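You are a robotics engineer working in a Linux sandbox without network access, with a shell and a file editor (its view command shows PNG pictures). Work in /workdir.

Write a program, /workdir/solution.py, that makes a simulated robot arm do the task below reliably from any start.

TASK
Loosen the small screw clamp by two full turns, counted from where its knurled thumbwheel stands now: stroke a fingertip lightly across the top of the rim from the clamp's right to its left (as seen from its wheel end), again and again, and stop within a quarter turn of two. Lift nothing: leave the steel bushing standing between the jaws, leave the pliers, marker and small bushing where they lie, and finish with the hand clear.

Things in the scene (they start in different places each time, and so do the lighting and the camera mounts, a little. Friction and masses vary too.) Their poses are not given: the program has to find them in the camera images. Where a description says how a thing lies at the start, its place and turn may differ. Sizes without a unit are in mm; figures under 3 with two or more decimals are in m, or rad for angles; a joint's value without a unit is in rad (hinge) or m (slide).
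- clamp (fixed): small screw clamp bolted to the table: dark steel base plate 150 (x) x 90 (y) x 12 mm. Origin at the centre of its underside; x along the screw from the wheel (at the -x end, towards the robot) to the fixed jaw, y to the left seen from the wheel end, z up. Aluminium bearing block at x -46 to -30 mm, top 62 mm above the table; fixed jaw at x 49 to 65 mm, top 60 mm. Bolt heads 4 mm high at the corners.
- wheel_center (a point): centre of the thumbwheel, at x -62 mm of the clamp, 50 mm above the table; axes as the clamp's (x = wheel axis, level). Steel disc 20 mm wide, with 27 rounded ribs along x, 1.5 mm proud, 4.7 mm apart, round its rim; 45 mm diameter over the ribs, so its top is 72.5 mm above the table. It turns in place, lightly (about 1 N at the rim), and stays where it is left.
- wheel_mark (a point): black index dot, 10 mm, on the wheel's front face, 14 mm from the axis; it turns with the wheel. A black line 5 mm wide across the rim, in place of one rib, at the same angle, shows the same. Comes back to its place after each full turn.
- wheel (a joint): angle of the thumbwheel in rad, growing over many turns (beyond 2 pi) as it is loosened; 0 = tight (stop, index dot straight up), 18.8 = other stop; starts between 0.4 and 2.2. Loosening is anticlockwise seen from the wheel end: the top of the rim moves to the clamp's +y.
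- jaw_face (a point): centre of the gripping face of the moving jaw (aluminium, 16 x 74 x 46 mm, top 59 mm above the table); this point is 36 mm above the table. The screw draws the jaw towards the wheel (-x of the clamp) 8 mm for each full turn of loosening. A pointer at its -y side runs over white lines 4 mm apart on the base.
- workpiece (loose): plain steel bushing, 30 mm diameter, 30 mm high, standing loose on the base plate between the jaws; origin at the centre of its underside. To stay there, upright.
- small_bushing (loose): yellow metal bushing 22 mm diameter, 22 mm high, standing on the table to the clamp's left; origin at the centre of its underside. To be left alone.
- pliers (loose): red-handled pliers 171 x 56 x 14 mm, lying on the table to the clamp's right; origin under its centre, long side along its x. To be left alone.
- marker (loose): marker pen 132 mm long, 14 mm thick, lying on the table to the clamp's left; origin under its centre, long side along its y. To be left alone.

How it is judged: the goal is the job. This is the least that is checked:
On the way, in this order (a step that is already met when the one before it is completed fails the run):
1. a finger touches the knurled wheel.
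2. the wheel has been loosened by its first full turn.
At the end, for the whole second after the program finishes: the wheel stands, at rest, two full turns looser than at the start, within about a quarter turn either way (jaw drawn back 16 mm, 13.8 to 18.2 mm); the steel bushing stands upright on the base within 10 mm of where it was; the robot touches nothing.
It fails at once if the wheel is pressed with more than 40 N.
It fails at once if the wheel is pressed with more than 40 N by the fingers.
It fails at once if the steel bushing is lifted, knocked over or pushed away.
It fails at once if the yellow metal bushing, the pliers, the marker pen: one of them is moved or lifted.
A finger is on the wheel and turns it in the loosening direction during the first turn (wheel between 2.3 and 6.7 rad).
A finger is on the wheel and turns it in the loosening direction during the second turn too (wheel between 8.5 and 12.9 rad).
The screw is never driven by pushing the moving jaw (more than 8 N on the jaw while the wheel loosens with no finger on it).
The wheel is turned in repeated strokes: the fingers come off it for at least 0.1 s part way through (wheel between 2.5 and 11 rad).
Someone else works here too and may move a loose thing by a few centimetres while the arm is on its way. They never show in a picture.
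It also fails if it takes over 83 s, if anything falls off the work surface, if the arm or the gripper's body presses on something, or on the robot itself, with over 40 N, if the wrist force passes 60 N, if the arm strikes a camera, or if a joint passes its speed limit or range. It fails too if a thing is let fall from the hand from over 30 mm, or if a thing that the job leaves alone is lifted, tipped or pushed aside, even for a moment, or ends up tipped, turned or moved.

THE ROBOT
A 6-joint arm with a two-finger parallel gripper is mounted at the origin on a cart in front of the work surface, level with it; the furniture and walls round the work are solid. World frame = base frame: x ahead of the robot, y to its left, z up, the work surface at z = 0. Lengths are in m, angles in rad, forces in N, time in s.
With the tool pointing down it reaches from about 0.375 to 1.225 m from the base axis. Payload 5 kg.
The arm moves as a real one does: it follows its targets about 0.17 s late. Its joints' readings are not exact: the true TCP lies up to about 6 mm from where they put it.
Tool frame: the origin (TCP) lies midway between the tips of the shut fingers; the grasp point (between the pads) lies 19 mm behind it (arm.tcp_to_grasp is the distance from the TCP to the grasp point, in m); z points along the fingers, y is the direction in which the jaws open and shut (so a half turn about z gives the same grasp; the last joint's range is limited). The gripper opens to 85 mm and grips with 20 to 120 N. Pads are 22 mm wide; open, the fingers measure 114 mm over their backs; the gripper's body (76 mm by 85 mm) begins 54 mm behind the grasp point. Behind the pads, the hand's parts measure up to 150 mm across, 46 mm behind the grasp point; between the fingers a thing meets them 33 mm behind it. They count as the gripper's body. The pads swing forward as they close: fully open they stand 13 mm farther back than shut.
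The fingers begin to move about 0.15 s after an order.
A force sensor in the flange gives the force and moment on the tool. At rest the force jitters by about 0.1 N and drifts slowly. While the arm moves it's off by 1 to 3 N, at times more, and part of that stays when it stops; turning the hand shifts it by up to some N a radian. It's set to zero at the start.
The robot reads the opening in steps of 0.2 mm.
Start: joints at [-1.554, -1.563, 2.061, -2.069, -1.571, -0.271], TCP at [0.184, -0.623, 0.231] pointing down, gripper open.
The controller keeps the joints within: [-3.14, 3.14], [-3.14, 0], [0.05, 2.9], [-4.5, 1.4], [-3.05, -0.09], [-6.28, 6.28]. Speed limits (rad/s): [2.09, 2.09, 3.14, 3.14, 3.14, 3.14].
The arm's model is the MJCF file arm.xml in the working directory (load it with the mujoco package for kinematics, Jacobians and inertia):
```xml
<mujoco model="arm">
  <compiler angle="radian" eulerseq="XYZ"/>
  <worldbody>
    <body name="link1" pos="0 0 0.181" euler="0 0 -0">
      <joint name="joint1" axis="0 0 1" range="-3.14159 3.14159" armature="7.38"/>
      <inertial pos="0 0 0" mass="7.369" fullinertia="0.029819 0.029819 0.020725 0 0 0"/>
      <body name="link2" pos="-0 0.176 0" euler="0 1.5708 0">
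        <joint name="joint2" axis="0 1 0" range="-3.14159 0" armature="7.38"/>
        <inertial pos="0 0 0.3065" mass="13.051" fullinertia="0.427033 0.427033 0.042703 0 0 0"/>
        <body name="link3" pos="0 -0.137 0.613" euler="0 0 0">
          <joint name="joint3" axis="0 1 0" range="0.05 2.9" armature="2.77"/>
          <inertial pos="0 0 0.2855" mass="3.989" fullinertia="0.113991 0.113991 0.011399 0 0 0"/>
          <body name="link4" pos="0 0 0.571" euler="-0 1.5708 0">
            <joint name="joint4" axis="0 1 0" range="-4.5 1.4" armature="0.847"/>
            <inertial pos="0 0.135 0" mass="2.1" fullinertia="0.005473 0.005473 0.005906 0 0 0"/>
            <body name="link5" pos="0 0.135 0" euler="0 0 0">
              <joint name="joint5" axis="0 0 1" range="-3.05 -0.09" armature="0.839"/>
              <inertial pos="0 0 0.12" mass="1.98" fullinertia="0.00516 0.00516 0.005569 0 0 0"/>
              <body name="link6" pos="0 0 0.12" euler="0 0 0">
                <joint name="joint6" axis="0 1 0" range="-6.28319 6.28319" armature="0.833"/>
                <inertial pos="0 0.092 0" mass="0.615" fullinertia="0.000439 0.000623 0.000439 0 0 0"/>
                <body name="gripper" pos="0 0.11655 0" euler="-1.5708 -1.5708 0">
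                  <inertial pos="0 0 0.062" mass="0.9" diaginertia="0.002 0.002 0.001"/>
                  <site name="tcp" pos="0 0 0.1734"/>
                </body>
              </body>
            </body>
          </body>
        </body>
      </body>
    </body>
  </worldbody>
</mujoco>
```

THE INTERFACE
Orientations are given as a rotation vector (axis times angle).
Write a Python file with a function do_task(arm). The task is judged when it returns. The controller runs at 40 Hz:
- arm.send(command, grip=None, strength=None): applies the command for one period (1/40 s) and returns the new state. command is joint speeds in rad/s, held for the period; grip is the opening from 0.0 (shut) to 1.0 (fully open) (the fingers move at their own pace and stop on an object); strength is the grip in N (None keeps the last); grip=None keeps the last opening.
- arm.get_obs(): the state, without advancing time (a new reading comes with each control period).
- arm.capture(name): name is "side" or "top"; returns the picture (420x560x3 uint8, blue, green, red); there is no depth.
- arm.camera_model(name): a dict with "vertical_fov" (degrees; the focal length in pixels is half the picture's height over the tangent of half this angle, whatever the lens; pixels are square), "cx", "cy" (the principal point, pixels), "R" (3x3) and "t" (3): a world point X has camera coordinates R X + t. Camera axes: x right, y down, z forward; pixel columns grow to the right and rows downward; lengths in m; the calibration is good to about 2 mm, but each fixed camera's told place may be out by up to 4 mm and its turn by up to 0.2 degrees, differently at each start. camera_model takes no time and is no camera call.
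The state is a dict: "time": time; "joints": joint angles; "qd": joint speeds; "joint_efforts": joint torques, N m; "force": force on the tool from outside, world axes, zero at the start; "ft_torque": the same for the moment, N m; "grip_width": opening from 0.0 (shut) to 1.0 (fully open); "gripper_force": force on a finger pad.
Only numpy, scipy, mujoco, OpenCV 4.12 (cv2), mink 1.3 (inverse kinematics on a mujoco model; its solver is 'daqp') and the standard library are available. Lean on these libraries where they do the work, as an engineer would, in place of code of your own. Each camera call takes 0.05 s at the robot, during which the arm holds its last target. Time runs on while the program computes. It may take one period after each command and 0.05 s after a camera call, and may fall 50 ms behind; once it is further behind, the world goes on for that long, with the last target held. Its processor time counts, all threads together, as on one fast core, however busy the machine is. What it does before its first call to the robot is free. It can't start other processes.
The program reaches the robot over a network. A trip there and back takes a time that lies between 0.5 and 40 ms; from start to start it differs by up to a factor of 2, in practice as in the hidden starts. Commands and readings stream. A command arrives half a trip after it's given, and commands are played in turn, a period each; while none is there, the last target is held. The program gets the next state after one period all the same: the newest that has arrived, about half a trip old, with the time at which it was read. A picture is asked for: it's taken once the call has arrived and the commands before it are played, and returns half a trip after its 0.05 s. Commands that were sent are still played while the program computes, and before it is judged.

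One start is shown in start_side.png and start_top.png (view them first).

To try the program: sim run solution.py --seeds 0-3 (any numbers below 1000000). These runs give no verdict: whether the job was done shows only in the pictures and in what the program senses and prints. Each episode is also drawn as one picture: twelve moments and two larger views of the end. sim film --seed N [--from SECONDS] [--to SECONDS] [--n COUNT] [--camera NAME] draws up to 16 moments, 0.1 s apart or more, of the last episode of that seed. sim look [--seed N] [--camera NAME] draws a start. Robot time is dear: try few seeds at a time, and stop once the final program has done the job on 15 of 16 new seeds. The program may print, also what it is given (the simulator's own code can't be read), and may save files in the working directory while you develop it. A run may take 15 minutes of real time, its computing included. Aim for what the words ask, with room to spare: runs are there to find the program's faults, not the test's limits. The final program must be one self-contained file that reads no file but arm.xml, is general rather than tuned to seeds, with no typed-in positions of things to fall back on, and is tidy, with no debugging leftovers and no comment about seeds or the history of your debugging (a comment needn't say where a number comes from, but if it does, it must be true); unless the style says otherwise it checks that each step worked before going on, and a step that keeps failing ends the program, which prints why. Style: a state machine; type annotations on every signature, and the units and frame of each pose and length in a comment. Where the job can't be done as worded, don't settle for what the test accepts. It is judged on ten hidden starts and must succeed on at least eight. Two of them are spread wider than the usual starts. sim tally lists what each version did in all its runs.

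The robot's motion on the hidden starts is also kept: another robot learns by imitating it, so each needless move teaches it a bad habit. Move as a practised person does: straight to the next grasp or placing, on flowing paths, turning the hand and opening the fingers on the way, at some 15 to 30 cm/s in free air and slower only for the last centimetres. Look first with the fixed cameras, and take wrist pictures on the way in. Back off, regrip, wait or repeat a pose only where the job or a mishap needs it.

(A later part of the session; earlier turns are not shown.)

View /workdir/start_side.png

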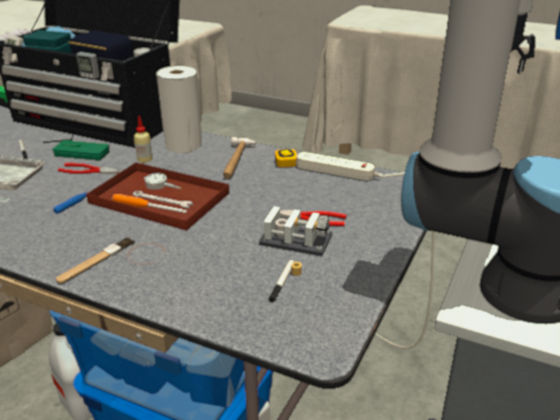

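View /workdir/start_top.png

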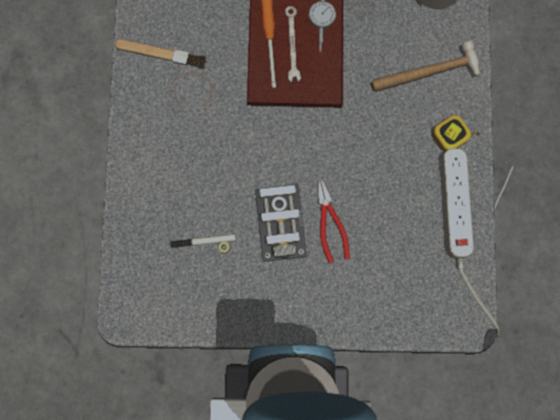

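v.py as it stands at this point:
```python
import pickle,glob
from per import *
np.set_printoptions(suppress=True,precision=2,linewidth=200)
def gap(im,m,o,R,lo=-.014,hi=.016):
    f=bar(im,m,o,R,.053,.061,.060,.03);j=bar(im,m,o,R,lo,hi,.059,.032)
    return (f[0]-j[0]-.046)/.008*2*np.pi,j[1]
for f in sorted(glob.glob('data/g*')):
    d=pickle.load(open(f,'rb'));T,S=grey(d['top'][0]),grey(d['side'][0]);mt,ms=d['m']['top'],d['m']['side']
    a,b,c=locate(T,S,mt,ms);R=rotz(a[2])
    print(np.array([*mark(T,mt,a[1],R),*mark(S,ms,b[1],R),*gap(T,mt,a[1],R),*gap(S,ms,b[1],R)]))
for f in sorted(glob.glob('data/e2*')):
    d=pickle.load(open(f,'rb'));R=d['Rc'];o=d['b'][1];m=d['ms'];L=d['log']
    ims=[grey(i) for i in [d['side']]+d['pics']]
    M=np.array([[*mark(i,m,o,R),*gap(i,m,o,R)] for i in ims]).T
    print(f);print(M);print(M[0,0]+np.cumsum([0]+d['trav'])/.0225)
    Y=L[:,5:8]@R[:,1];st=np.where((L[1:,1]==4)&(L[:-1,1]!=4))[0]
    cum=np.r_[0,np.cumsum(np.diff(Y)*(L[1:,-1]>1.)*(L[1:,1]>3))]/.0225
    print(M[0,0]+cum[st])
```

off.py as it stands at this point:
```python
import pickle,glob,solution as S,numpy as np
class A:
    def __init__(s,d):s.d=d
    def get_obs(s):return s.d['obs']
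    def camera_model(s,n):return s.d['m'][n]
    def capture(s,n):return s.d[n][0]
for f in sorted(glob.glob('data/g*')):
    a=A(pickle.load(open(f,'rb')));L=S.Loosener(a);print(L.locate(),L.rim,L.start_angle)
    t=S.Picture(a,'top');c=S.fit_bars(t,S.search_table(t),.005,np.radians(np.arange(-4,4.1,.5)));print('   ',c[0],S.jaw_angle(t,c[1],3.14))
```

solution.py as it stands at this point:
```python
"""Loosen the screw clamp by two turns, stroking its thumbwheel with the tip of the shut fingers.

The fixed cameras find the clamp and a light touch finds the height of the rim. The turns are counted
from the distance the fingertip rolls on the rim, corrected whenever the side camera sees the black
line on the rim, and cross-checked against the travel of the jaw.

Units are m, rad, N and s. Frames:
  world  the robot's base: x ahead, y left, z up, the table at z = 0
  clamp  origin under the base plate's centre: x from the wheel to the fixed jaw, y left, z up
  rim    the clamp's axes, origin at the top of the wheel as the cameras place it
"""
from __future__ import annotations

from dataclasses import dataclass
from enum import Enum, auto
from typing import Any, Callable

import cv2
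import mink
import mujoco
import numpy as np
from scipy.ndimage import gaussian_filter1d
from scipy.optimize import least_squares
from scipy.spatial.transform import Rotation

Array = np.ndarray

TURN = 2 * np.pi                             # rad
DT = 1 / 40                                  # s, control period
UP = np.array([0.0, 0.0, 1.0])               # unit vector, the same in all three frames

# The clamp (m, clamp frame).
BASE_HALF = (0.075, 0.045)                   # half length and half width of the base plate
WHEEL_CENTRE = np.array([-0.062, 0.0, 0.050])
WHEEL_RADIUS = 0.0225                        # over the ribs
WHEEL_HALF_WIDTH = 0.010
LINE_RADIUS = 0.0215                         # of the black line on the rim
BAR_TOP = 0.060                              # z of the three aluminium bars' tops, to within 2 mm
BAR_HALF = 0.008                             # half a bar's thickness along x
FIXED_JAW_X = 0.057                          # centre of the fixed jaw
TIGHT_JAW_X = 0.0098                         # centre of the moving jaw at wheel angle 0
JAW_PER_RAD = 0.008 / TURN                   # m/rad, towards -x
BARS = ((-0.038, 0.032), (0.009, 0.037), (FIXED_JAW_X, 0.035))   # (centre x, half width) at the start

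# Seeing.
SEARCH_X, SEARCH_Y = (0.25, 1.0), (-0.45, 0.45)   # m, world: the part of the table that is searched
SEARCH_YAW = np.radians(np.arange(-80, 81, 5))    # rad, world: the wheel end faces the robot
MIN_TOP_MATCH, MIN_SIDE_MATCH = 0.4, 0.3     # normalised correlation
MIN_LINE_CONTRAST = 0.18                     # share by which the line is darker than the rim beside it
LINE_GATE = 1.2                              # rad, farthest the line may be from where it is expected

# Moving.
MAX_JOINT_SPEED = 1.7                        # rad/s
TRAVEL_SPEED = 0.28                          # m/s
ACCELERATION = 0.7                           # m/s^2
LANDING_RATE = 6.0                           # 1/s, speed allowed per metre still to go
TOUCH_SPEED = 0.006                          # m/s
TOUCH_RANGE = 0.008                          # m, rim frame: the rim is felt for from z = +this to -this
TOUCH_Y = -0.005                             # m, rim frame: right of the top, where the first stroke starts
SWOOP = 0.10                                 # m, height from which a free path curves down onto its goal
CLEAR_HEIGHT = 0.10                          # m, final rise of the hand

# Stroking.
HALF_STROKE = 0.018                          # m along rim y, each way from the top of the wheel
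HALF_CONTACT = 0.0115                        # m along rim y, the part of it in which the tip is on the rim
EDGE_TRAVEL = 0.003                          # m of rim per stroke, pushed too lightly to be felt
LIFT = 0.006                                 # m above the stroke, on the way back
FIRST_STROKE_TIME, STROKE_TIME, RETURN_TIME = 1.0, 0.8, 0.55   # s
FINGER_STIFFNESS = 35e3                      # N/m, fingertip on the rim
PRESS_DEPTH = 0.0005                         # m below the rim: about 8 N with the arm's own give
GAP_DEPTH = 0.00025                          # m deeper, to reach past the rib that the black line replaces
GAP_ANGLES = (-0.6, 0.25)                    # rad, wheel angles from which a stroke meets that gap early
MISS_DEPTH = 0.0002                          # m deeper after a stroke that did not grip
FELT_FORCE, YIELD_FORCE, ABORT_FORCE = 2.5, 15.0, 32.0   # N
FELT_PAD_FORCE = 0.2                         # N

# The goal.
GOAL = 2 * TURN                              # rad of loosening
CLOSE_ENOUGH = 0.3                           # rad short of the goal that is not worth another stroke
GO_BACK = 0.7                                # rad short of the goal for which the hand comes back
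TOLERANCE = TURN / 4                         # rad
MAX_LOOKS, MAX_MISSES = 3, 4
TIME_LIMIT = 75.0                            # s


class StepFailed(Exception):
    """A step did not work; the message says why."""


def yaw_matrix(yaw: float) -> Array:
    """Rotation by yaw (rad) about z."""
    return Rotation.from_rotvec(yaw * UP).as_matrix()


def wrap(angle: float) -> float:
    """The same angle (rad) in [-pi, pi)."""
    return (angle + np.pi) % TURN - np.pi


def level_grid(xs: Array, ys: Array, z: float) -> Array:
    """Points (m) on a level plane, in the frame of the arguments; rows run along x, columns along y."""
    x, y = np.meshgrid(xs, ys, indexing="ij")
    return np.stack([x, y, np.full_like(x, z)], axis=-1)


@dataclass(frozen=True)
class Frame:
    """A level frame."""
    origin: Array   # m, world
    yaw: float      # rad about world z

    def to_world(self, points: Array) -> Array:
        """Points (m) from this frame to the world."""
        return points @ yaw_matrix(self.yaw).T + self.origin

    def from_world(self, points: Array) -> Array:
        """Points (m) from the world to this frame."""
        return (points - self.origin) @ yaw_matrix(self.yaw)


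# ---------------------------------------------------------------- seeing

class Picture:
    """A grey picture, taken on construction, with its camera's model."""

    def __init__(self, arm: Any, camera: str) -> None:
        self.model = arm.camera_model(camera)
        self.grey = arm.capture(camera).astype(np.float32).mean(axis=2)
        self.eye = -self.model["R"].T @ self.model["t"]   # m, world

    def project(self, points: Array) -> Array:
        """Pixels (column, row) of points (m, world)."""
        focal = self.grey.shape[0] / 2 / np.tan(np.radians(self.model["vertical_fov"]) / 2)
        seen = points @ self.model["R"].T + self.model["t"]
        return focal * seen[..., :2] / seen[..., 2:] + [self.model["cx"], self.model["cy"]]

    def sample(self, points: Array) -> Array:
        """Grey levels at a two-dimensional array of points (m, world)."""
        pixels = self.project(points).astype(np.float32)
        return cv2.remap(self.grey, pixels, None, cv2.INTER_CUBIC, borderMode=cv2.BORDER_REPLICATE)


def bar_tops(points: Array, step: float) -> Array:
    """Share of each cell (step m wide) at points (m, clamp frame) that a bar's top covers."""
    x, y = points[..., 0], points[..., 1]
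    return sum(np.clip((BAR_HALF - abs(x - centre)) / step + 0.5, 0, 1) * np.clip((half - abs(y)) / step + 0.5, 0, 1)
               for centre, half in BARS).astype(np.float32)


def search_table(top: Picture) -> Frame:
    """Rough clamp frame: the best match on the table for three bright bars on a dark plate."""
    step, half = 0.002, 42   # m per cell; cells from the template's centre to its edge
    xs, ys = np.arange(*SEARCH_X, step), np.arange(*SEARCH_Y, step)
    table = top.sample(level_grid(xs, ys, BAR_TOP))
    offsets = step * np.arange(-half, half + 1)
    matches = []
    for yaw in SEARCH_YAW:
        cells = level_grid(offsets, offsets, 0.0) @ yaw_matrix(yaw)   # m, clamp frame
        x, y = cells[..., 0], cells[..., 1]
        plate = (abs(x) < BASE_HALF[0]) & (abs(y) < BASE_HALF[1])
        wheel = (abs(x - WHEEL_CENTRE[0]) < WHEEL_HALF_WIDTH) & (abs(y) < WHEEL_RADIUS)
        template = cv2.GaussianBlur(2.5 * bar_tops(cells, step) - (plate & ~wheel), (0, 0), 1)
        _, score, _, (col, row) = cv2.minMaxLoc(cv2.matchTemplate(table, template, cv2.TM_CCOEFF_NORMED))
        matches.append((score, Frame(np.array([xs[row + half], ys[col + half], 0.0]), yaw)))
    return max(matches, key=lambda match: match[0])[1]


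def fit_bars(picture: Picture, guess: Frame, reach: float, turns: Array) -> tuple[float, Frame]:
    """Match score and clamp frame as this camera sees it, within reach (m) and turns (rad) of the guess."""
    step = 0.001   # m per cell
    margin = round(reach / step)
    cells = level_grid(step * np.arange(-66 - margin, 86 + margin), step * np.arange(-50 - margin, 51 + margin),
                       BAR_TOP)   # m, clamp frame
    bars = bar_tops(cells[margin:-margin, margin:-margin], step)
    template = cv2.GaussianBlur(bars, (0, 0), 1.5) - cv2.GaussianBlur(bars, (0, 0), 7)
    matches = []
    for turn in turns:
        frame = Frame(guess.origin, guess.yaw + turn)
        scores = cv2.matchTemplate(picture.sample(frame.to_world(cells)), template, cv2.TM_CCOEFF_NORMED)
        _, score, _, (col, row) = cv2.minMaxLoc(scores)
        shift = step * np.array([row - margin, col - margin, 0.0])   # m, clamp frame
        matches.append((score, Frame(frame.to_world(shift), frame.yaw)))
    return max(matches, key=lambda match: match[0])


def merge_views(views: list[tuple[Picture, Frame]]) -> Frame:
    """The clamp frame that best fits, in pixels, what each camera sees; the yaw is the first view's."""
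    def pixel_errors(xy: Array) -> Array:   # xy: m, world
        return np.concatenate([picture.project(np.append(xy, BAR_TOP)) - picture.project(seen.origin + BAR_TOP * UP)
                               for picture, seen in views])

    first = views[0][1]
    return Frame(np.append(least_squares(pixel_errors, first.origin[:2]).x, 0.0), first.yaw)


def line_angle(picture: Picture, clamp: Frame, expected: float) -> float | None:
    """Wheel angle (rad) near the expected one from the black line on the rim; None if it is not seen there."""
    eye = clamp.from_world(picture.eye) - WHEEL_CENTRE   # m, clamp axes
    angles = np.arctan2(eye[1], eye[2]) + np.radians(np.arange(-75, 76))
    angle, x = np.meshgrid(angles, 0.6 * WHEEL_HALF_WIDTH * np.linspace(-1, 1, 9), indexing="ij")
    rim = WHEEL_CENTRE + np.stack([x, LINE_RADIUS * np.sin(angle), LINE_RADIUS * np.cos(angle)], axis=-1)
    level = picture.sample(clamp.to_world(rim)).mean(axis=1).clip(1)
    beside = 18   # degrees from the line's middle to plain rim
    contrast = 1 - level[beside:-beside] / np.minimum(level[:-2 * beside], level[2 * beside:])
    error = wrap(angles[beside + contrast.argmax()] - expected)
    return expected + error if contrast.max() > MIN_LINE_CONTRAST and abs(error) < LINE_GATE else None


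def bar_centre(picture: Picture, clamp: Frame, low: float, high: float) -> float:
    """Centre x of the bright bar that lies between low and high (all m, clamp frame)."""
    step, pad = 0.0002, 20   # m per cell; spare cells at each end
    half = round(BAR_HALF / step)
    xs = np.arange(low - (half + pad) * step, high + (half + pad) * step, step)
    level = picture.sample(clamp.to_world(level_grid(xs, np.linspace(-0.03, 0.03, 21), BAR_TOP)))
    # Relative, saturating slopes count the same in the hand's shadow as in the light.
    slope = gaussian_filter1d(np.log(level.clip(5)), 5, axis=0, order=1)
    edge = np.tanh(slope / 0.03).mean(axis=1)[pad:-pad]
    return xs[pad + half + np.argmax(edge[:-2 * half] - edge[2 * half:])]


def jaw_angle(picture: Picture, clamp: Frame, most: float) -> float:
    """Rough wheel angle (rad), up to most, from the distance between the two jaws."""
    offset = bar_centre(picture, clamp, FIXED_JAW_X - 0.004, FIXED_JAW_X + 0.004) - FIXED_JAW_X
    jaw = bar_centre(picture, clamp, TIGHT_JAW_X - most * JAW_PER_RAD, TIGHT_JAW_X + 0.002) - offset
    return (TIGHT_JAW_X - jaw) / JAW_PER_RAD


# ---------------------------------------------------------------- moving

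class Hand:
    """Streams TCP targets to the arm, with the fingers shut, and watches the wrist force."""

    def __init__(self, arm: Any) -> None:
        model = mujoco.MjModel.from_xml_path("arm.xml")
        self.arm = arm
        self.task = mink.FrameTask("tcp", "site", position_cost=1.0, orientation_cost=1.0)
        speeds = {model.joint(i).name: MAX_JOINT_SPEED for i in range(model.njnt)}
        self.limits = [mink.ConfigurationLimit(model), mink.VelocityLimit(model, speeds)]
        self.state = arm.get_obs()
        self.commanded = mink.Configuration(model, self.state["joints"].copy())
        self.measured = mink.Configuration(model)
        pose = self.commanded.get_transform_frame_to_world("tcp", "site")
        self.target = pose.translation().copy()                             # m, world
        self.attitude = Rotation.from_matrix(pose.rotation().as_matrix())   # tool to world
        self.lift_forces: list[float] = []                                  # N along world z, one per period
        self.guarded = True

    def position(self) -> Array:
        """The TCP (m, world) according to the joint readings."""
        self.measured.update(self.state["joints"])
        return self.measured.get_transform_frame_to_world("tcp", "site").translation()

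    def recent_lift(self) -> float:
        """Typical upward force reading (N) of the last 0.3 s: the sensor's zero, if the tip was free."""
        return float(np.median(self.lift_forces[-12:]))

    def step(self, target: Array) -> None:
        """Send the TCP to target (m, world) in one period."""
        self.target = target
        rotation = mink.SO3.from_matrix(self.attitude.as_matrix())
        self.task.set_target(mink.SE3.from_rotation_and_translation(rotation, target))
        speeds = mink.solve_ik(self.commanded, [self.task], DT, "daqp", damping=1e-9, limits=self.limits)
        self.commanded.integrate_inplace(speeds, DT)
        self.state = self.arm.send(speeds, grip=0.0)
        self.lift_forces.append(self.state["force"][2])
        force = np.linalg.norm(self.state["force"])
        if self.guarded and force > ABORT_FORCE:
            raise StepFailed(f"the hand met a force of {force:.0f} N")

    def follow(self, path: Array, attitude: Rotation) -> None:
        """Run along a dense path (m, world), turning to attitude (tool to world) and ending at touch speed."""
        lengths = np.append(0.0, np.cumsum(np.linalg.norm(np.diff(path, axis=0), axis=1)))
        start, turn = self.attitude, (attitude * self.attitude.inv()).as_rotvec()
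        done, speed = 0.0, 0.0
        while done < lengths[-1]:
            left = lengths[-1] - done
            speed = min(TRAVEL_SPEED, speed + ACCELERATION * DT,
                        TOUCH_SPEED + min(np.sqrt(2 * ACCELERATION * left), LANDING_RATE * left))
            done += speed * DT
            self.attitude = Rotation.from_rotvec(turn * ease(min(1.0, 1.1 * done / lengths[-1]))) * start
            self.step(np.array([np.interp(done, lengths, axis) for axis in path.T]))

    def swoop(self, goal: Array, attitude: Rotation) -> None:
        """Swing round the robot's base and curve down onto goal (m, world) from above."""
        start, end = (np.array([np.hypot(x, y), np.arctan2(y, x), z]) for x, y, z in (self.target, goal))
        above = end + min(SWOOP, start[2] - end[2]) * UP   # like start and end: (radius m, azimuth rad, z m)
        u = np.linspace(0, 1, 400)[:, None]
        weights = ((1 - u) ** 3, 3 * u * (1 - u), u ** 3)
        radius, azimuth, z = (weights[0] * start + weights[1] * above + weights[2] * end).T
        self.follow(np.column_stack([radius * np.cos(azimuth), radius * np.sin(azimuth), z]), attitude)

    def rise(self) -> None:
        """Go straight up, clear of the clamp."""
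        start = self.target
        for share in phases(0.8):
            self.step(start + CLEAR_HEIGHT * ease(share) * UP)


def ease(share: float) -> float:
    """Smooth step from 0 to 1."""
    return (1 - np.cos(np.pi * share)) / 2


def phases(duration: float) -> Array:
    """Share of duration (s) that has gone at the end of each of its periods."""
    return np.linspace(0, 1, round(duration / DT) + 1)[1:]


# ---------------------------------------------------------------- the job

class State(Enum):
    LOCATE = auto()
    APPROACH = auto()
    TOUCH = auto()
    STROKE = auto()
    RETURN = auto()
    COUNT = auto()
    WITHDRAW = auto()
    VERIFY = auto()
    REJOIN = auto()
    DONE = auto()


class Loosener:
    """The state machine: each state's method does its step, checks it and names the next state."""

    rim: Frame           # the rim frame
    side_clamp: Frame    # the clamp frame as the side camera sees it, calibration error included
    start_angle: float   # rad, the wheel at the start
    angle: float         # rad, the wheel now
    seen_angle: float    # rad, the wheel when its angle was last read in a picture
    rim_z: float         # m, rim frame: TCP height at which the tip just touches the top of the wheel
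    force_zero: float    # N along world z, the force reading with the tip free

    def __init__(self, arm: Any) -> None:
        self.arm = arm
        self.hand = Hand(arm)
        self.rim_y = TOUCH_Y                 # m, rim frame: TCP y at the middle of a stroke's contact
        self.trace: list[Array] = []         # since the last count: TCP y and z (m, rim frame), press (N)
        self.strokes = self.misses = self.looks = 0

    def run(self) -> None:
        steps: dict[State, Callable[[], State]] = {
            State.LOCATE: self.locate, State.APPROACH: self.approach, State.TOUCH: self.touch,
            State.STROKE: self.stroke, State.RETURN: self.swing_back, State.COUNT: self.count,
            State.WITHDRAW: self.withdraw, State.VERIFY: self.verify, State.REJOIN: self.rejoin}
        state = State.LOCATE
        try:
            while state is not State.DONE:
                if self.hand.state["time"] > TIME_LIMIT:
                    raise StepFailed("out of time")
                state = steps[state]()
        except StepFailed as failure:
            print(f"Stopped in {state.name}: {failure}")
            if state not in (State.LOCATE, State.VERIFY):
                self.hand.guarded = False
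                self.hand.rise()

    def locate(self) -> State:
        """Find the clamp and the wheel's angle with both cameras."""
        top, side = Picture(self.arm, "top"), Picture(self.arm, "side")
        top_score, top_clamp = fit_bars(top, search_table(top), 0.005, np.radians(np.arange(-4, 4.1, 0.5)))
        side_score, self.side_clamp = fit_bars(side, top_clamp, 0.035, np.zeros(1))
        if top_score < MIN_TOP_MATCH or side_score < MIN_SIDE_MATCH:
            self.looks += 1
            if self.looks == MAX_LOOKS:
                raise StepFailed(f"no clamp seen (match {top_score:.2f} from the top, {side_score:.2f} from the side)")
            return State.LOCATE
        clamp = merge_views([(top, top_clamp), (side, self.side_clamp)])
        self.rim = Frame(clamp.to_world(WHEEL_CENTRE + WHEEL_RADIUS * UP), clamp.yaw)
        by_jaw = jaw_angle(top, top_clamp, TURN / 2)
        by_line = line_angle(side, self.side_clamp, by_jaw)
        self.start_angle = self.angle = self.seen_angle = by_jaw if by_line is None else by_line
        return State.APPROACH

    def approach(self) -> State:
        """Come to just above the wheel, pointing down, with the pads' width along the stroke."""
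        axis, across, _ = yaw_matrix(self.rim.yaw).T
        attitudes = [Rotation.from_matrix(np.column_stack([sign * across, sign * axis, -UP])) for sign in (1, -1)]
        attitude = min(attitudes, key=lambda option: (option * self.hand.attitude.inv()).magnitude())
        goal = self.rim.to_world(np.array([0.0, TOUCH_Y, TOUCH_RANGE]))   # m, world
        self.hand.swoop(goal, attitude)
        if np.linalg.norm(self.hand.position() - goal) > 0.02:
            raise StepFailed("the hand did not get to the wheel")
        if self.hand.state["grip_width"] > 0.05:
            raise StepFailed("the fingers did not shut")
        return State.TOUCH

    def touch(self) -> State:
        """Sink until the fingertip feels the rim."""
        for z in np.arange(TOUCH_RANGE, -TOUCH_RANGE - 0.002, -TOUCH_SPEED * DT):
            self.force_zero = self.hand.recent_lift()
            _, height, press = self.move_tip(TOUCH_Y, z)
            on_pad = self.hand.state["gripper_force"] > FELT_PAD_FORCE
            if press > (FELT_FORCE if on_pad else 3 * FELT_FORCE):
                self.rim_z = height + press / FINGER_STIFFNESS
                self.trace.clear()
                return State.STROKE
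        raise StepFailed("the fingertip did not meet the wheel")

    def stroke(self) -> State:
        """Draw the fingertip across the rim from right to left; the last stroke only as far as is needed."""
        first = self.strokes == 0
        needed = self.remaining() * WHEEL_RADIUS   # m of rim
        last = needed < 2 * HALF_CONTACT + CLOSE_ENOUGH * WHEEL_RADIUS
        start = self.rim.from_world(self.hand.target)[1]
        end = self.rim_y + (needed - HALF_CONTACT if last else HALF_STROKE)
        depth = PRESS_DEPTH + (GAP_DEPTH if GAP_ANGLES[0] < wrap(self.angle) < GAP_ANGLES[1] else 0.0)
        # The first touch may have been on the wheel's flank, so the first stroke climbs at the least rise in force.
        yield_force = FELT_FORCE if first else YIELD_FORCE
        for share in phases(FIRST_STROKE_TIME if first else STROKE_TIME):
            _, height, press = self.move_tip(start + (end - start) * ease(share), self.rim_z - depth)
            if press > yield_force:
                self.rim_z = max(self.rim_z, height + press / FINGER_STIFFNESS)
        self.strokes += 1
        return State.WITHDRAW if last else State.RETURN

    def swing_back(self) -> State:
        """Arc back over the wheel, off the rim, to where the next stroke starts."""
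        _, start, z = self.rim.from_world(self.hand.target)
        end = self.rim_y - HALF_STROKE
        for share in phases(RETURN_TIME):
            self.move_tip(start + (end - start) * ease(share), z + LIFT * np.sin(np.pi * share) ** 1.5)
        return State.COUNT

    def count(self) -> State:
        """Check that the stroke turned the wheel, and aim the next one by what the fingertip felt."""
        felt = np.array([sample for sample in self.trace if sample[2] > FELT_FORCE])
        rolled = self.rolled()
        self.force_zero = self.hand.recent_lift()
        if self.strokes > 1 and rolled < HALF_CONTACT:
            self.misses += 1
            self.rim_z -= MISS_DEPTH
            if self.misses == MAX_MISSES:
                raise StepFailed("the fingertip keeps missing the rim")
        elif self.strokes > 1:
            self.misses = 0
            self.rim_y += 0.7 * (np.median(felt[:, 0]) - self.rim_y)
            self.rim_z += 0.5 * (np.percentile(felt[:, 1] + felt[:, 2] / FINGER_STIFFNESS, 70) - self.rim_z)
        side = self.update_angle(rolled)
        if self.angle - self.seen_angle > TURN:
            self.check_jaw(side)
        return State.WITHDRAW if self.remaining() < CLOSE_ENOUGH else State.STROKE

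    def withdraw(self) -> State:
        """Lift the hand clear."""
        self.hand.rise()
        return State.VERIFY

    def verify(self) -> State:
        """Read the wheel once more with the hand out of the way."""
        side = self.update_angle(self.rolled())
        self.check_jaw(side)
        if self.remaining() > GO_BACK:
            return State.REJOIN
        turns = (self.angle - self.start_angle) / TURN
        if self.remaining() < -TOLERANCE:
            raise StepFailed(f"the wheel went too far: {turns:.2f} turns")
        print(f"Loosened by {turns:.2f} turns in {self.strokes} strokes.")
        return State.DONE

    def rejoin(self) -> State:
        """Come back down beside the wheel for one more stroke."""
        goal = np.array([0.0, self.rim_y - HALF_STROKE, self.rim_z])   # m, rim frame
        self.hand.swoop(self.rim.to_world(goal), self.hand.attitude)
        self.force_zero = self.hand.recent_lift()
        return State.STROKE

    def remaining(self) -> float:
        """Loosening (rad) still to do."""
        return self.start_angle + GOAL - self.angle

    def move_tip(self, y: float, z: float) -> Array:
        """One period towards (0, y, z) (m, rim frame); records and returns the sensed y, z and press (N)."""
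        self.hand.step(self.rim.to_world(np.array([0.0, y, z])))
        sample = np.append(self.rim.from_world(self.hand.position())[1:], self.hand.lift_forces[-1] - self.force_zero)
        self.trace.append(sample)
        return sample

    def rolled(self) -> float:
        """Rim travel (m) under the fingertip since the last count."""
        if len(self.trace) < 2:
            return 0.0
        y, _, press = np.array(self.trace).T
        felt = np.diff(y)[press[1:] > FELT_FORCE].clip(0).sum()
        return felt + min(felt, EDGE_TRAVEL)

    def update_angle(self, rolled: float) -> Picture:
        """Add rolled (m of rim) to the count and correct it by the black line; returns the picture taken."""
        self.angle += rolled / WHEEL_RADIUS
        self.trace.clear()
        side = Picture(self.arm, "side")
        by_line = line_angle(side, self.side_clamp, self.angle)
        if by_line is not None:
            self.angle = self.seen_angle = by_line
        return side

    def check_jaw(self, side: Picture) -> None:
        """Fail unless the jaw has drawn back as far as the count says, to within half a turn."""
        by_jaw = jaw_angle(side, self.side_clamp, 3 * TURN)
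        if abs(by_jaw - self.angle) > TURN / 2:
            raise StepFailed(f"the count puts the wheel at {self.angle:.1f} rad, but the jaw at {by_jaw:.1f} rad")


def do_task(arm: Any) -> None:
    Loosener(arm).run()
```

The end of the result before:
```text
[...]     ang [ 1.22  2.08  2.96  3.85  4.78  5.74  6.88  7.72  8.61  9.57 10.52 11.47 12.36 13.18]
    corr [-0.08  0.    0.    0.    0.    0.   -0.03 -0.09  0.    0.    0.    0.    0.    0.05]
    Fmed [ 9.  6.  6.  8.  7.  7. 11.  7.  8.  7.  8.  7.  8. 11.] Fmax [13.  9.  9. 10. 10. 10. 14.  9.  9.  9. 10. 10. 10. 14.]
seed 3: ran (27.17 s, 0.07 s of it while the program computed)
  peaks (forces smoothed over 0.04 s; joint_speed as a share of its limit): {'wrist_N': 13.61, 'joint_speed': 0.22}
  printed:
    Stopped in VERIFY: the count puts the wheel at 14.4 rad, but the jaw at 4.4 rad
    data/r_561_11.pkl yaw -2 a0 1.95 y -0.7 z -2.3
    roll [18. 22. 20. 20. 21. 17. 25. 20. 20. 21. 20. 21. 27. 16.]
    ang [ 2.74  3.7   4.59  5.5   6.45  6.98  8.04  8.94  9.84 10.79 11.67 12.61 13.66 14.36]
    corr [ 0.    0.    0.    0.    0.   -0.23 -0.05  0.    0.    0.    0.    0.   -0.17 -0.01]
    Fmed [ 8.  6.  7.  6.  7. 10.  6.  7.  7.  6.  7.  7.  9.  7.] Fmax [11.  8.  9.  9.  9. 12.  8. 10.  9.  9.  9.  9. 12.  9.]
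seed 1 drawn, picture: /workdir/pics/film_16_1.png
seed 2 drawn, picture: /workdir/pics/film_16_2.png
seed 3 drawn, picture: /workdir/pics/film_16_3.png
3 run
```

```bash
cd /workdir; cat > v.py <<'E'
import pickle,glob,sys,cv2,solution as S,numpy as np
np.set_printoptions(suppress=True,precision=1,linewidth=200)
def pic(im,m):
    class A:
        def camera_model(s,n):return m
        def capture(s,n):return im
    return S.Picture(A(),'side')
if __name__=='__main__':
  rows=[]
  for f in sorted(glob.glob('data/r_*')):
    d=pickle.load(open(f,'rb'));sc=S.Frame(*d['sc']);P=[i for n,i in d['pics'] if n=='side']
    ps=[pic(i,d['m']['side']) for i in P]
    print(f,np.array([S.jaw_angle(p,sc,3*S.TURN) for p in ps])-np.r_[d['a0'],d['ev'][:,3]])
    u=ps[0].project(sc.origin+[0,0,.04]).astype(int)
    rows.append(np.hstack([cv2.resize(P[k][u[1]-30:u[1]+30,u[0]-36:u[0]+44],None,fx=6,fy=6,interpolation=cv2.INTER_CUBIC) for k in(0,7,-2,-1)]))
  cv2.imwrite('z.png',np.vstack(rows))
E
python v.py
```

View /workdir/z.png

```text
data/r_501_45.pkl [ 0.3  0.4  0.3  0.4  0.3  0.3  0.3 -0.1 -0.3 -0.2 -0.3 -0.2 -0.2 -0.1 -0.1]
data/r_538_-28.pkl [1.  1.1 1.2 1.1 1.2 1.3 1.2 1.3 1.2 1.1 1.1 1.1 1.1 1.2 1.3]
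data/r_561_11.pkl [  1.7   0.6   0.4   0.3  -0.   -0.3  -0.5  -1.1  -1.1  -4.8  -5.9  -6.8  -7.4  -7.7 -10. ]
```

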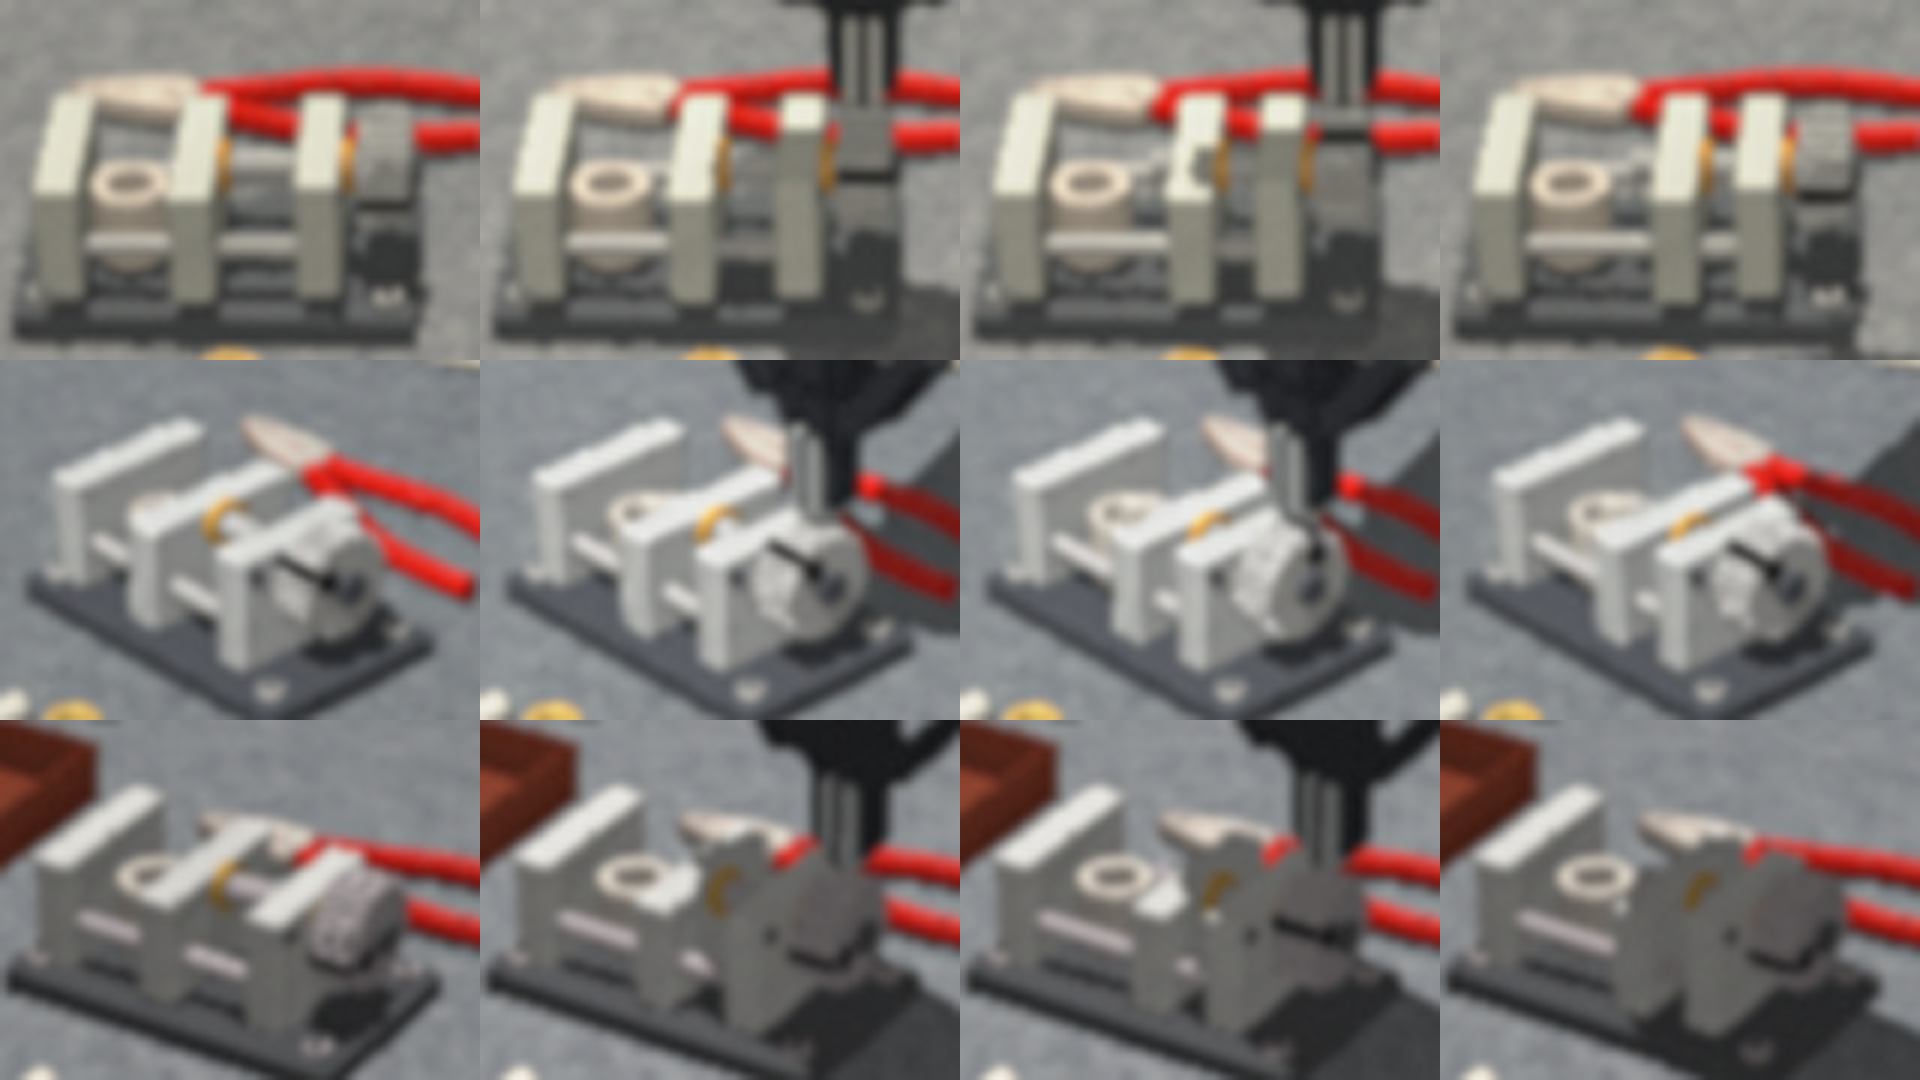

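```bash
cd /workdir; cat > c.py <<'E'
import pickle,glob,sys,cv2,solution as S,numpy as np
from v import pic
from scipy.ndimage import gaussian_filter1d
def collar(im,m,fr,lo,hi):
    p=pic(im,m);b,g,r=im.astype(np.float32).transpose(2,0,1);p.grey=(np.minimum(r,g)-b)/(r+g+b+30)
    xs=np.arange(lo,hi,.0001);a,x=np.meshgrid(np.linspace(-.5,.5,7),xs)
    I=p.sample(fr.to_world(np.stack([x,.0085*np.sin(a),.05+.0085*np.cos(a)],-1))).mean(1)
    I=gaussian_filter1d(I,10);return xs[I.argmax()],I.max()-np.median(I)
np.set_printoptions(precision=2)
class A:
    def __init__(s,d):s.d=d
    def get_obs(s):return s.d['obs']
    def camera_model(s,n):return s.d['m'][n]
    def capture(s,n):return s.d[n][0]
for f in sorted(glob.glob('data/g*')):
    d=pickle.load(open(f,'rb'));a=A(d);L=S.Loosener(a);L.locate()
    t=S.Picture(a,'top');c=S.fit_bars(t,S.search_table(t),.005,np.radians(np.arange(-4,4.1,.5)))[1]
    j=collar(d['top'][0],d['m']['top'],c,-.026,.008);k=collar(d['top'][0],d['m']['top'],c,-.058,-.04)
    print(np.array([L.start_angle,(j[0]+L.start_angle*S.JAW_PER_RAD)*1e3,(j[0]-k[0]+L.start_angle*S.JAW_PER_RAD)*1e3,j[1],k[1]]))
for f in sorted(glob.glob('data/r_*')):
    d=pickle.load(open(f,'rb'));sc=S.Frame(*d['sc']);P=[i for n,i in d['pics'] if n=='side']
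    C=np.array([collar(i,d['m']['side'],sc,-.026,.008) for i in P]);print(f,(C[:,0]+np.r_[d['a0'],d['ev'][:,3]]*S.JAW_PER_RAD)*1e3,C[:,1])
for f in sorted(glob.glob('data/e2_*')):
    d=pickle.load(open(f,'rb'));sc=S.Frame(d['b'][1],d['b'][2]);P=[d['side']]+d['pics']
    C=np.array([collar(i,d['ms'],sc,-.026,.008) for i in P]);print(f,(C[:,0])*1e3,C[:,1])
E
python c.py
```

```text
[ 0.45 -0.13 47.87  0.12  0.12]
[ 1.95  0.48 47.88  0.12  0.11]
[ 1.74 -0.08 47.82  0.11  0.11]
[ 0.93  0.18 47.58  0.14  0.12]
[ 1.36 -0.47 47.53  0.16  0.15]
[ 1.64  0.39 47.89  0.15  0.15]
[ 1.51 -0.08 47.92  0.13  0.12]
[ 0.73 -0.27 47.83  0.14  0.15]
data/r_501_45.pkl [ 0.02  0.18 -0.12  0.05 -0.23 -0.07 -0.6   0.19 -0.08 -0.18  0.16 -0.32  0.09 -0.35 -0.15] [0.11 0.11 0.12 0.1  0.1  0.09 0.09 0.09 0.08 0.08 0.07 0.08 0.09 0.08 0.11]
data/r_538_-28.pkl [0.58 0.66 0.65 0.77 0.4  0.79 0.51 0.86 0.32 0.87 0.69 0.89 0.71 0.93 0.38] [0.1  0.11 0.11 0.11 0.11 0.12 0.11 0.11 0.1  0.12 0.11 0.11 0.11 0.11 0.11]
data/r_561_11.pkl [-0.12 -0.81 -1.09 -0.56 -0.4  -0.29 -0.32 -0.66 -0.41 -0.17 -0.46 -0.34 -0.35 -0.51 -0.72] [0.11 0.11 0.1  0.11 0.12 0.12 0.11 0.11 0.11 0.1  0.11 0.11 0.11 0.12 0.12]
data/e2_501.pkl [ -2.2  -2.4  -3.9  -4.8  -6.2  -7.   -8.3  -8.4  -9.4 -11.  -12.1 -13.6 -14.7 -16.  -16.2] [0.11 0.11 0.12 0.11 0.1  0.09 0.08 0.08 0.07 0.08 0.08 0.08 0.07 0.08 0.11]
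data/e2_519.pkl [ -1.5  -2.4  -3.1  -4.4  -5.4  -6.6  -7.8  -7.8  -9.3 -10.6 -11.9 -12.8 -13.9 -15.2 -15.2] [0.13 0.13 0.12 0.13 0.12 0.12 0.12 0.13 0.13 0.14 0.13 0.14 0.13 0.13 0.14]
data/e2_538.pkl [ -0.6  -0.6  -1.7  -3.   -4.   -5.2  -6.3  -7.4  -7.4  -8.6  -9.9 -11.6 -12.4 -13.9 -14. ] [0.1  0.11 0.12 0.1  0.11 0.12 0.11 0.11 0.11 0.12 0.11 0.11 0.11 0.11 0.11]
data/e2_544.pkl [ -1.   -1.1  -2.4  -3.6  -4.5  -5.8  -6.7  -7.9  -8.4  -9.5 -11.  -11.9 -13.5 -14.4 -14.4] [0.09 0.09 0.09 0.09 0.09 0.09 0.07 0.09 0.08 0.09 0.09 0.08 0.08 0.1  0.1 ]
```

```bash
cd /workdir; cat > ed.py <<'E'
s=open('solution.py').read()
def rep(a,b):
    global s
    assert s.count(a)==1,a
    s=s.replace(a,b)
def between(a,b,new):
    global s
    i=s.index(a);j=s.index(b,i);s=s[:i]+new+s[j:]
rep('''from the distance the fingertip rolls on the rim, corrected whenever the side camera sees the black
line on the rim, and cross-checked against the travel of the jaw.''','''from the distance the fingertip rolls on the rim. After each stroke the side camera bounds that count
by the travel of the jaw's brass collar, and corrects it by the black line on the rim if that is in view.''')
between('FIXED_JAW_X = ','# Seeing.','''BARS = ((-0.038, 0.032), (0.009, 0.037), (0.057, 0.035))   # (centre x, half width) at the start
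COLLAR_RADIUS = 0.0085                       # of the two brass collars on the screw
BEARING_COLLAR_X = (-0.058, -0.040)          # range that holds the bearing block's collar
JAW_COLLAR_X = (-0.026, 0.008)               # range that holds the moving jaw's collar
TIGHT_COLLAR_GAP = 0.0478                    # between the collars at wheel angle 0, measured in pictures
JAW_PER_RAD = 0.008 / TURN                   # m/rad, towards -x

''')
rep('''where it is expected

# Moving''','''where it is expected
MIN_COLLAR_CONTRAST = 0.04                   # yellowness above that of the rest of the screw
JAW_SLACK = 0.8                              # rad, allowed between the count and the jaw's reading

# Moving''')
rep("the rim is felt for from z = +this to -this","the top of the wheel is within this of z = 0")
rep("-TOUCH_RANGE - 0.002,","-TOUCH_RANGE - TOUCH_SPEED * LAG,")
rep("TRAVEL_SPEED = 0.28 ","LAG = 0.25                                   # s, from a command to its reading, at most\nTRAVEL_SPEED = 0.28 ")
rep("HALF_CONTACT = 0.0115 ","HALF_CONTACT = 0.010  ")
rep('"""A grey picture, taken','"""A picture, taken')
rep('''        self.grey = arm.capture(camera).astype(np.float32).mean(axis=2)
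''','''        blue, green, red = cv2.split(arm.capture(camera).astype(np.float32))
        self.grey = (blue + green + red) / 3
        self.yellow = (np.minimum(red, green) - blue) / (blue + green + red + 30)   # hardly changed by shadow
''')
rep('''    def sample(self, points: Array) -> Array:
        """Grey levels at''','''    def sample(self, layer: Array, points: Array) -> Array:
        """Values of a layer (grey or yellow) at''')
rep("cv2.remap(self.grey,","cv2.remap(layer,")
rep("top.sample(level_grid","top.sample(top.grey, level_grid")
rep("scores = cv2.matchTemplate(picture.sample(frame.to_world(cells)), template,","plan = picture.sample(picture.grey, frame.to_world(cells))\n        scores = cv2.matchTemplate(plan, template,")
between("def line_angle","# ---------------------------------------------------------------- moving",'''def round_screw(angles: Array, xs: Array, radius: float) -> Array:
    """Points (m, clamp frame) on a cylinder about the screw; rows are angles (rad from z towards y), columns xs."""
    angle, x = np.meshgrid(angles, xs, indexing="ij")
    return np.stack([x, radius * np.sin(angle), WHEEL_CENTRE[2] + radius * np.cos(angle)], axis=-1)


def line_angle(picture: Picture, clamp: Frame, expected: float) -> float | None:
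    """Wheel angle (rad) near the expected one from the black line on the rim; None if it is not seen there."""
    eye = clamp.from_world(picture.eye) - WHEEL_CENTRE   # m, clamp axes
    angles = np.arctan2(eye[1], eye[2]) + np.radians(np.arange(-75, 76))
    rim = round_screw(angles, WHEEL_CENTRE[0] + WHEEL_HALF_WIDTH * np.linspace(-0.6, 0.6, 9), LINE_RADIUS)
    level = picture.sample(picture.grey, clamp.to_world(rim)).mean(axis=1).clip(1)
    beside = 18   # degrees from the line's middle to plain rim
    contrast = 1 - level[beside:-beside] / np.minimum(level[:-2 * beside], level[2 * beside:])
    best = contrast.argmax()
    error = wrap(angles[beside + best] - expected)
    seen = 0 < best < len(contrast) - 1 and contrast[best] > MIN_LINE_CONTRAST and abs(error) < LINE_GATE
    return expected + error if seen else None


def collar_x(picture: Picture, clamp: Frame, span: tuple[float, float]) -> float | None:
    """x of the brass collar that lies within span (both m, clamp frame); None if it is not seen."""
    xs = np.arange(*span, 0.0001)
    crown = round_screw(np.linspace(-0.5, 0.5, 7), xs, COLLAR_RADIUS)
    yellow = gaussian_filter1d(picture.sample(picture.yellow, clamp.to_world(crown)).mean(axis=0), 10)
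    return xs[yellow.argmax()] if yellow.max() - np.median(yellow) > MIN_COLLAR_CONTRAST else None


''')
rep('''    start_angle: float   # rad, the wheel at the start
''','''    start_collar: float  # m, x of the jaw's collar in side_clamp at the start
    start_angle: float   # rad, the wheel at the start
''')
between("        if top_score < MIN_TOP","        return State.APPROACH",'''        collars = (collar_x(top, top_clamp, BEARING_COLLAR_X), collar_x(top, top_clamp, JAW_COLLAR_X),
                   collar_x(side, self.side_clamp, JAW_COLLAR_X))
        if top_score < MIN_TOP_MATCH or side_score < MIN_SIDE_MATCH or None in collars:
            self.looks += 1
            if self.looks == MAX_LOOKS:
                raise StepFailed(f"the clamp is not recognised (match {top_score:.2f} from the top, "
                                 f"{side_score:.2f} from the side; {collars.count(None)} collar readings missing)")
            return State.LOCATE
        clamp = merge_views([(top, top_clamp), (side, self.side_clamp)])
        self.rim = Frame(clamp.to_world(WHEEL_CENTRE + WHEEL_RADIUS * UP), clamp.yaw)
        bearing_collar, jaw_collar, self.start_collar = collars
        by_jaw = (jaw_collar - bearing_collar - TIGHT_COLLAR_GAP) / -JAW_PER_RAD
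        by_line = line_angle(side, self.side_clamp, by_jaw)
        self.start_angle = self.angle = self.seen_angle = by_jaw if by_line is None else by_line
''')
rep("(jaw_collar - bearing_collar - TIGHT_COLLAR_GAP) / -JAW_PER_RAD","(TIGHT_COLLAR_GAP - (jaw_collar - bearing_collar)) / JAW_PER_RAD")
between("        rolled = self.rolled()\n","        return State.WITHDRAW if self.remaining()",'''        rolled, before = self.rolled(), self.angle
        self.force_zero = self.hand.recent_lift()
        self.update_angle(rolled)
        if self.strokes == 1:   # only part of a stroke, begun on top of the wheel
            return State.STROKE
        if min(rolled, (self.angle - before) * WHEEL_RADIUS) < HALF_CONTACT:
            self.misses += 1
            self.rim_z -= MISS_DEPTH
            if self.misses == MAX_MISSES:
                raise StepFailed("the strokes do not turn the wheel")
        else:
            self.misses = 0
            self.rim_y += 0.7 * (np.median(felt[:, 0]) - self.rim_y)
            self.rim_z += 0.5 * (np.percentile(felt[:, 1] + felt[:, 2] / FINGER_STIFFNESS, 70) - self.rim_z)
''')
rep('''        side = self.update_angle(self.rolled())
        self.check_jaw(side)
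''','''        self.update_angle(self.rolled())
''')
between("    def update_angle","def do_task",'''    def update_angle(self, rolled: float) -> None:
        """Add rolled (m of rim) to the count, then correct it by what the side camera sees."""
        self.angle += rolled / WHEEL_RADIUS
        self.trace.clear()
        side = Picture(self.arm, "side")
        collar = collar_x(side, self.side_clamp, JAW_COLLAR_X)
        if collar is not None:
            by_jaw = self.start_angle + (self.start_collar - collar) / JAW_PER_RAD
            self.angle = self.seen_angle = float(np.clip(self.angle, by_jaw - JAW_SLACK, by_jaw + JAW_SLACK))
        by_line = line_angle(side, self.side_clamp, self.angle)
        if by_line is not None:
            self.angle = self.seen_angle = by_line
        if self.angle - self.seen_angle > TURN:
            raise StepFailed("neither the jaw nor the line on the rim has been seen for a whole turn")


''')
open('solution.py','w').write(s)
E
python ed.py; sed -i '$d' off.py; python off.py && cat solution.py rec.py > dev.py && sim run dev.py --seeds 3-6
```

```text
State.APPROACH Frame(origin=array([0.54352927, 0.03970961, 0.0725    ]), yaw=np.float64(-0.4363323129985824)) 0.4484241851449297
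State.APPROACH Frame(origin=array([0.56068005, 0.01128626, 0.0725    ]), yaw=np.float64(-0.026179938779914945)) 1.9491852838808568
State.APPROACH Frame(origin=array([0.50123675, 0.04544889, 0.0725    ]), yaw=np.float64(0.4014257279586958)) 1.743911681978682
State.APPROACH Frame(origin=array([ 0.53828937, -0.02798723,  0.0725    ]), yaw=np.float64(-0.3665191429188092)) 0.9261585243774699
State.APPROACH Frame(origin=array([0.51990698, 0.08832854, 0.0725    ]), yaw=np.float64(-0.19198621771937624)) 1.3551223599417763
State.APPROACH Frame(origin=array([0.44524806, 0.05728096, 0.0725    ]), yaw=np.float64(-0.3839724354387525)) 1.6386779314320024
State.APPROACH Frame(origin=array([0.49257258, 0.06743073, 0.0725    ]), yaw=np.float64(-0.11344640137963141)) 1.5050619175127595
State.APPROACH Frame(origin=array([0.50719571, 0.1247195 , 0.0725    ]), yaw=np.float64(-0.24434609527920612)) 0.7338613178140687
seed 3: ran (27.17 s, 0.07 s of it while the program computed)
  peaks (forces smoothed over 0.04 s; joint_speed as a share of its limit): {'wrist_N': 13.61, 'joint_speed': 0.22}
  printed:
    Loosened by 1.99 turns in 14 strokes.
    data/r_561_11.pkl yaw -2 a0 1.95 y -0.7 z -2.3
    roll [18. 22. 20. 20. 21. 17. 25. 20. 20. 21. 20. 21. 27. 18.]
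    ang [ 2.74  3.7   4.59  5.5   6.45  6.98  8.04  8.94  9.84 10.79 11.67 12.61 13.66 14.43]
    corr [ 0.    0.    0.    0.    0.   -0.23 -0.05  0.    0.    0.    0.    0.   -0.17 -0.02]
    Fmed [ 8.  6.  7.  6.  7. 10.  6.  7.  7.  6.  7.  7.  9.  7.] Fmax [11.  8.  9.  9.  9. 12.  8. 10.  9.  9.  9.  9. 12.  9.]
seed 4: ran (25.72 s, 0.07 s of it while the program computed)
  peaks (forces smoothed over 0.04 s; joint_speed as a share of its limit): {'wrist_N': 15.53, 'joint_speed': 0.26}
  printed:
    Loosened by 1.97 turns in 13 strokes.
    data/r_445_57.pkl yaw -22 a0 1.64 y -3.9 z -2.1
    roll [14. 20. 20. 22. 21. 26. 25. 21. 26. 22. 26. 24. 24.]
    ang [ 2.28  3.17  4.07  5.03  5.98  6.93  8.03  8.98 10.13 11.12 12.29 13.02 14.05]
    corr [ 0.    0.    0.    0.    0.   -0.23  0.01  0.    0.    0.    0.   -0.34 -0.06]
    Fmed [ 9.  7.  8.  7.  8. 10.  8.  8.  8.  9.  8. 12.  8.] Fmax [12.  9. 10. 10. 11. 14. 11. 10. 10. 12. 10. 15. 11.]
seed 5: ran (27.35 s, 0.06 s of it while the program computed)
  peaks (forces smoothed over 0.04 s; joint_speed as a share of its limit): {'wrist_N': 15.18, 'joint_speed': 0.23}
  printed:
    Loosened by 1.98 turns in 14 strokes.
    data/r_520_88.pkl yaw -11 a0 1.36 y -3.9 z -2.2
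    roll [15. 20. 21. 21. 21. 26. 21. 20. 19. 21. 20. 21. 26. 15.]
    ang [ 2.02  2.91  3.83  4.78  5.73  6.66  7.53  8.43  9.27 10.22 11.1  12.04 13.19 13.78]
    corr [ 0.    0.    0.    0.    0.   -0.22 -0.05  0.    0.    0.    0.    0.   -0.03 -0.08]
    Fmed [ 8.  6.  7.  7.  8. 11.  8.  8.  7.  8.  7.  7. 11.  8.] Fmax [10. 10.  9.  9. 10. 15. 10. 11.  9. 11. 10. 10. 14. 10.]
seed 6: ran (28.63 s, 0.07 s of it while the program computed)
  peaks (forces smoothed over 0.04 s; joint_speed as a share of its limit): {'wrist_N': 14.97, 'joint_speed': 0.23}
  printed:
    Loosened by 2.00 turns in 15 strokes.
    data/r_493_67.pkl yaw -6 a0 1.51 y -4.1 z -2.1
    roll [12. 20. 19. 20. 22. 15. 26. 20. 21. 20. 21. 21. 18. 26. 10.]
    ang [ 2.05  2.93  3.79  4.69  5.65  6.33  7.39  8.28  9.2  10.08 11.02 11.97 12.54 13.67 14.09]
    corr [ 0.    0.    0.    0.    0.    0.   -0.09  0.    0.    0.    0.    0.   -0.24 -0.02 -0.05]
    Fmed [ 9.  7.  7.  7.  8.  8. 11.  8.  8.  8.  8.  8. 11. 11.  7.] Fmax [12. 10. 10.  9. 10. 10. 14. 10. 11. 10. 11. 11. 15. 13.  8.]
seed 3 drawn, picture: /workdir/pics/film_20_3.png
seed 4 drawn, picture: /workdir/pics/film_20_4.png
seed 5 drawn, picture: /workdir/pics/film_20_5.png
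seed 6 drawn, picture: /workdir/pics/film_20_6.png
4 run
```

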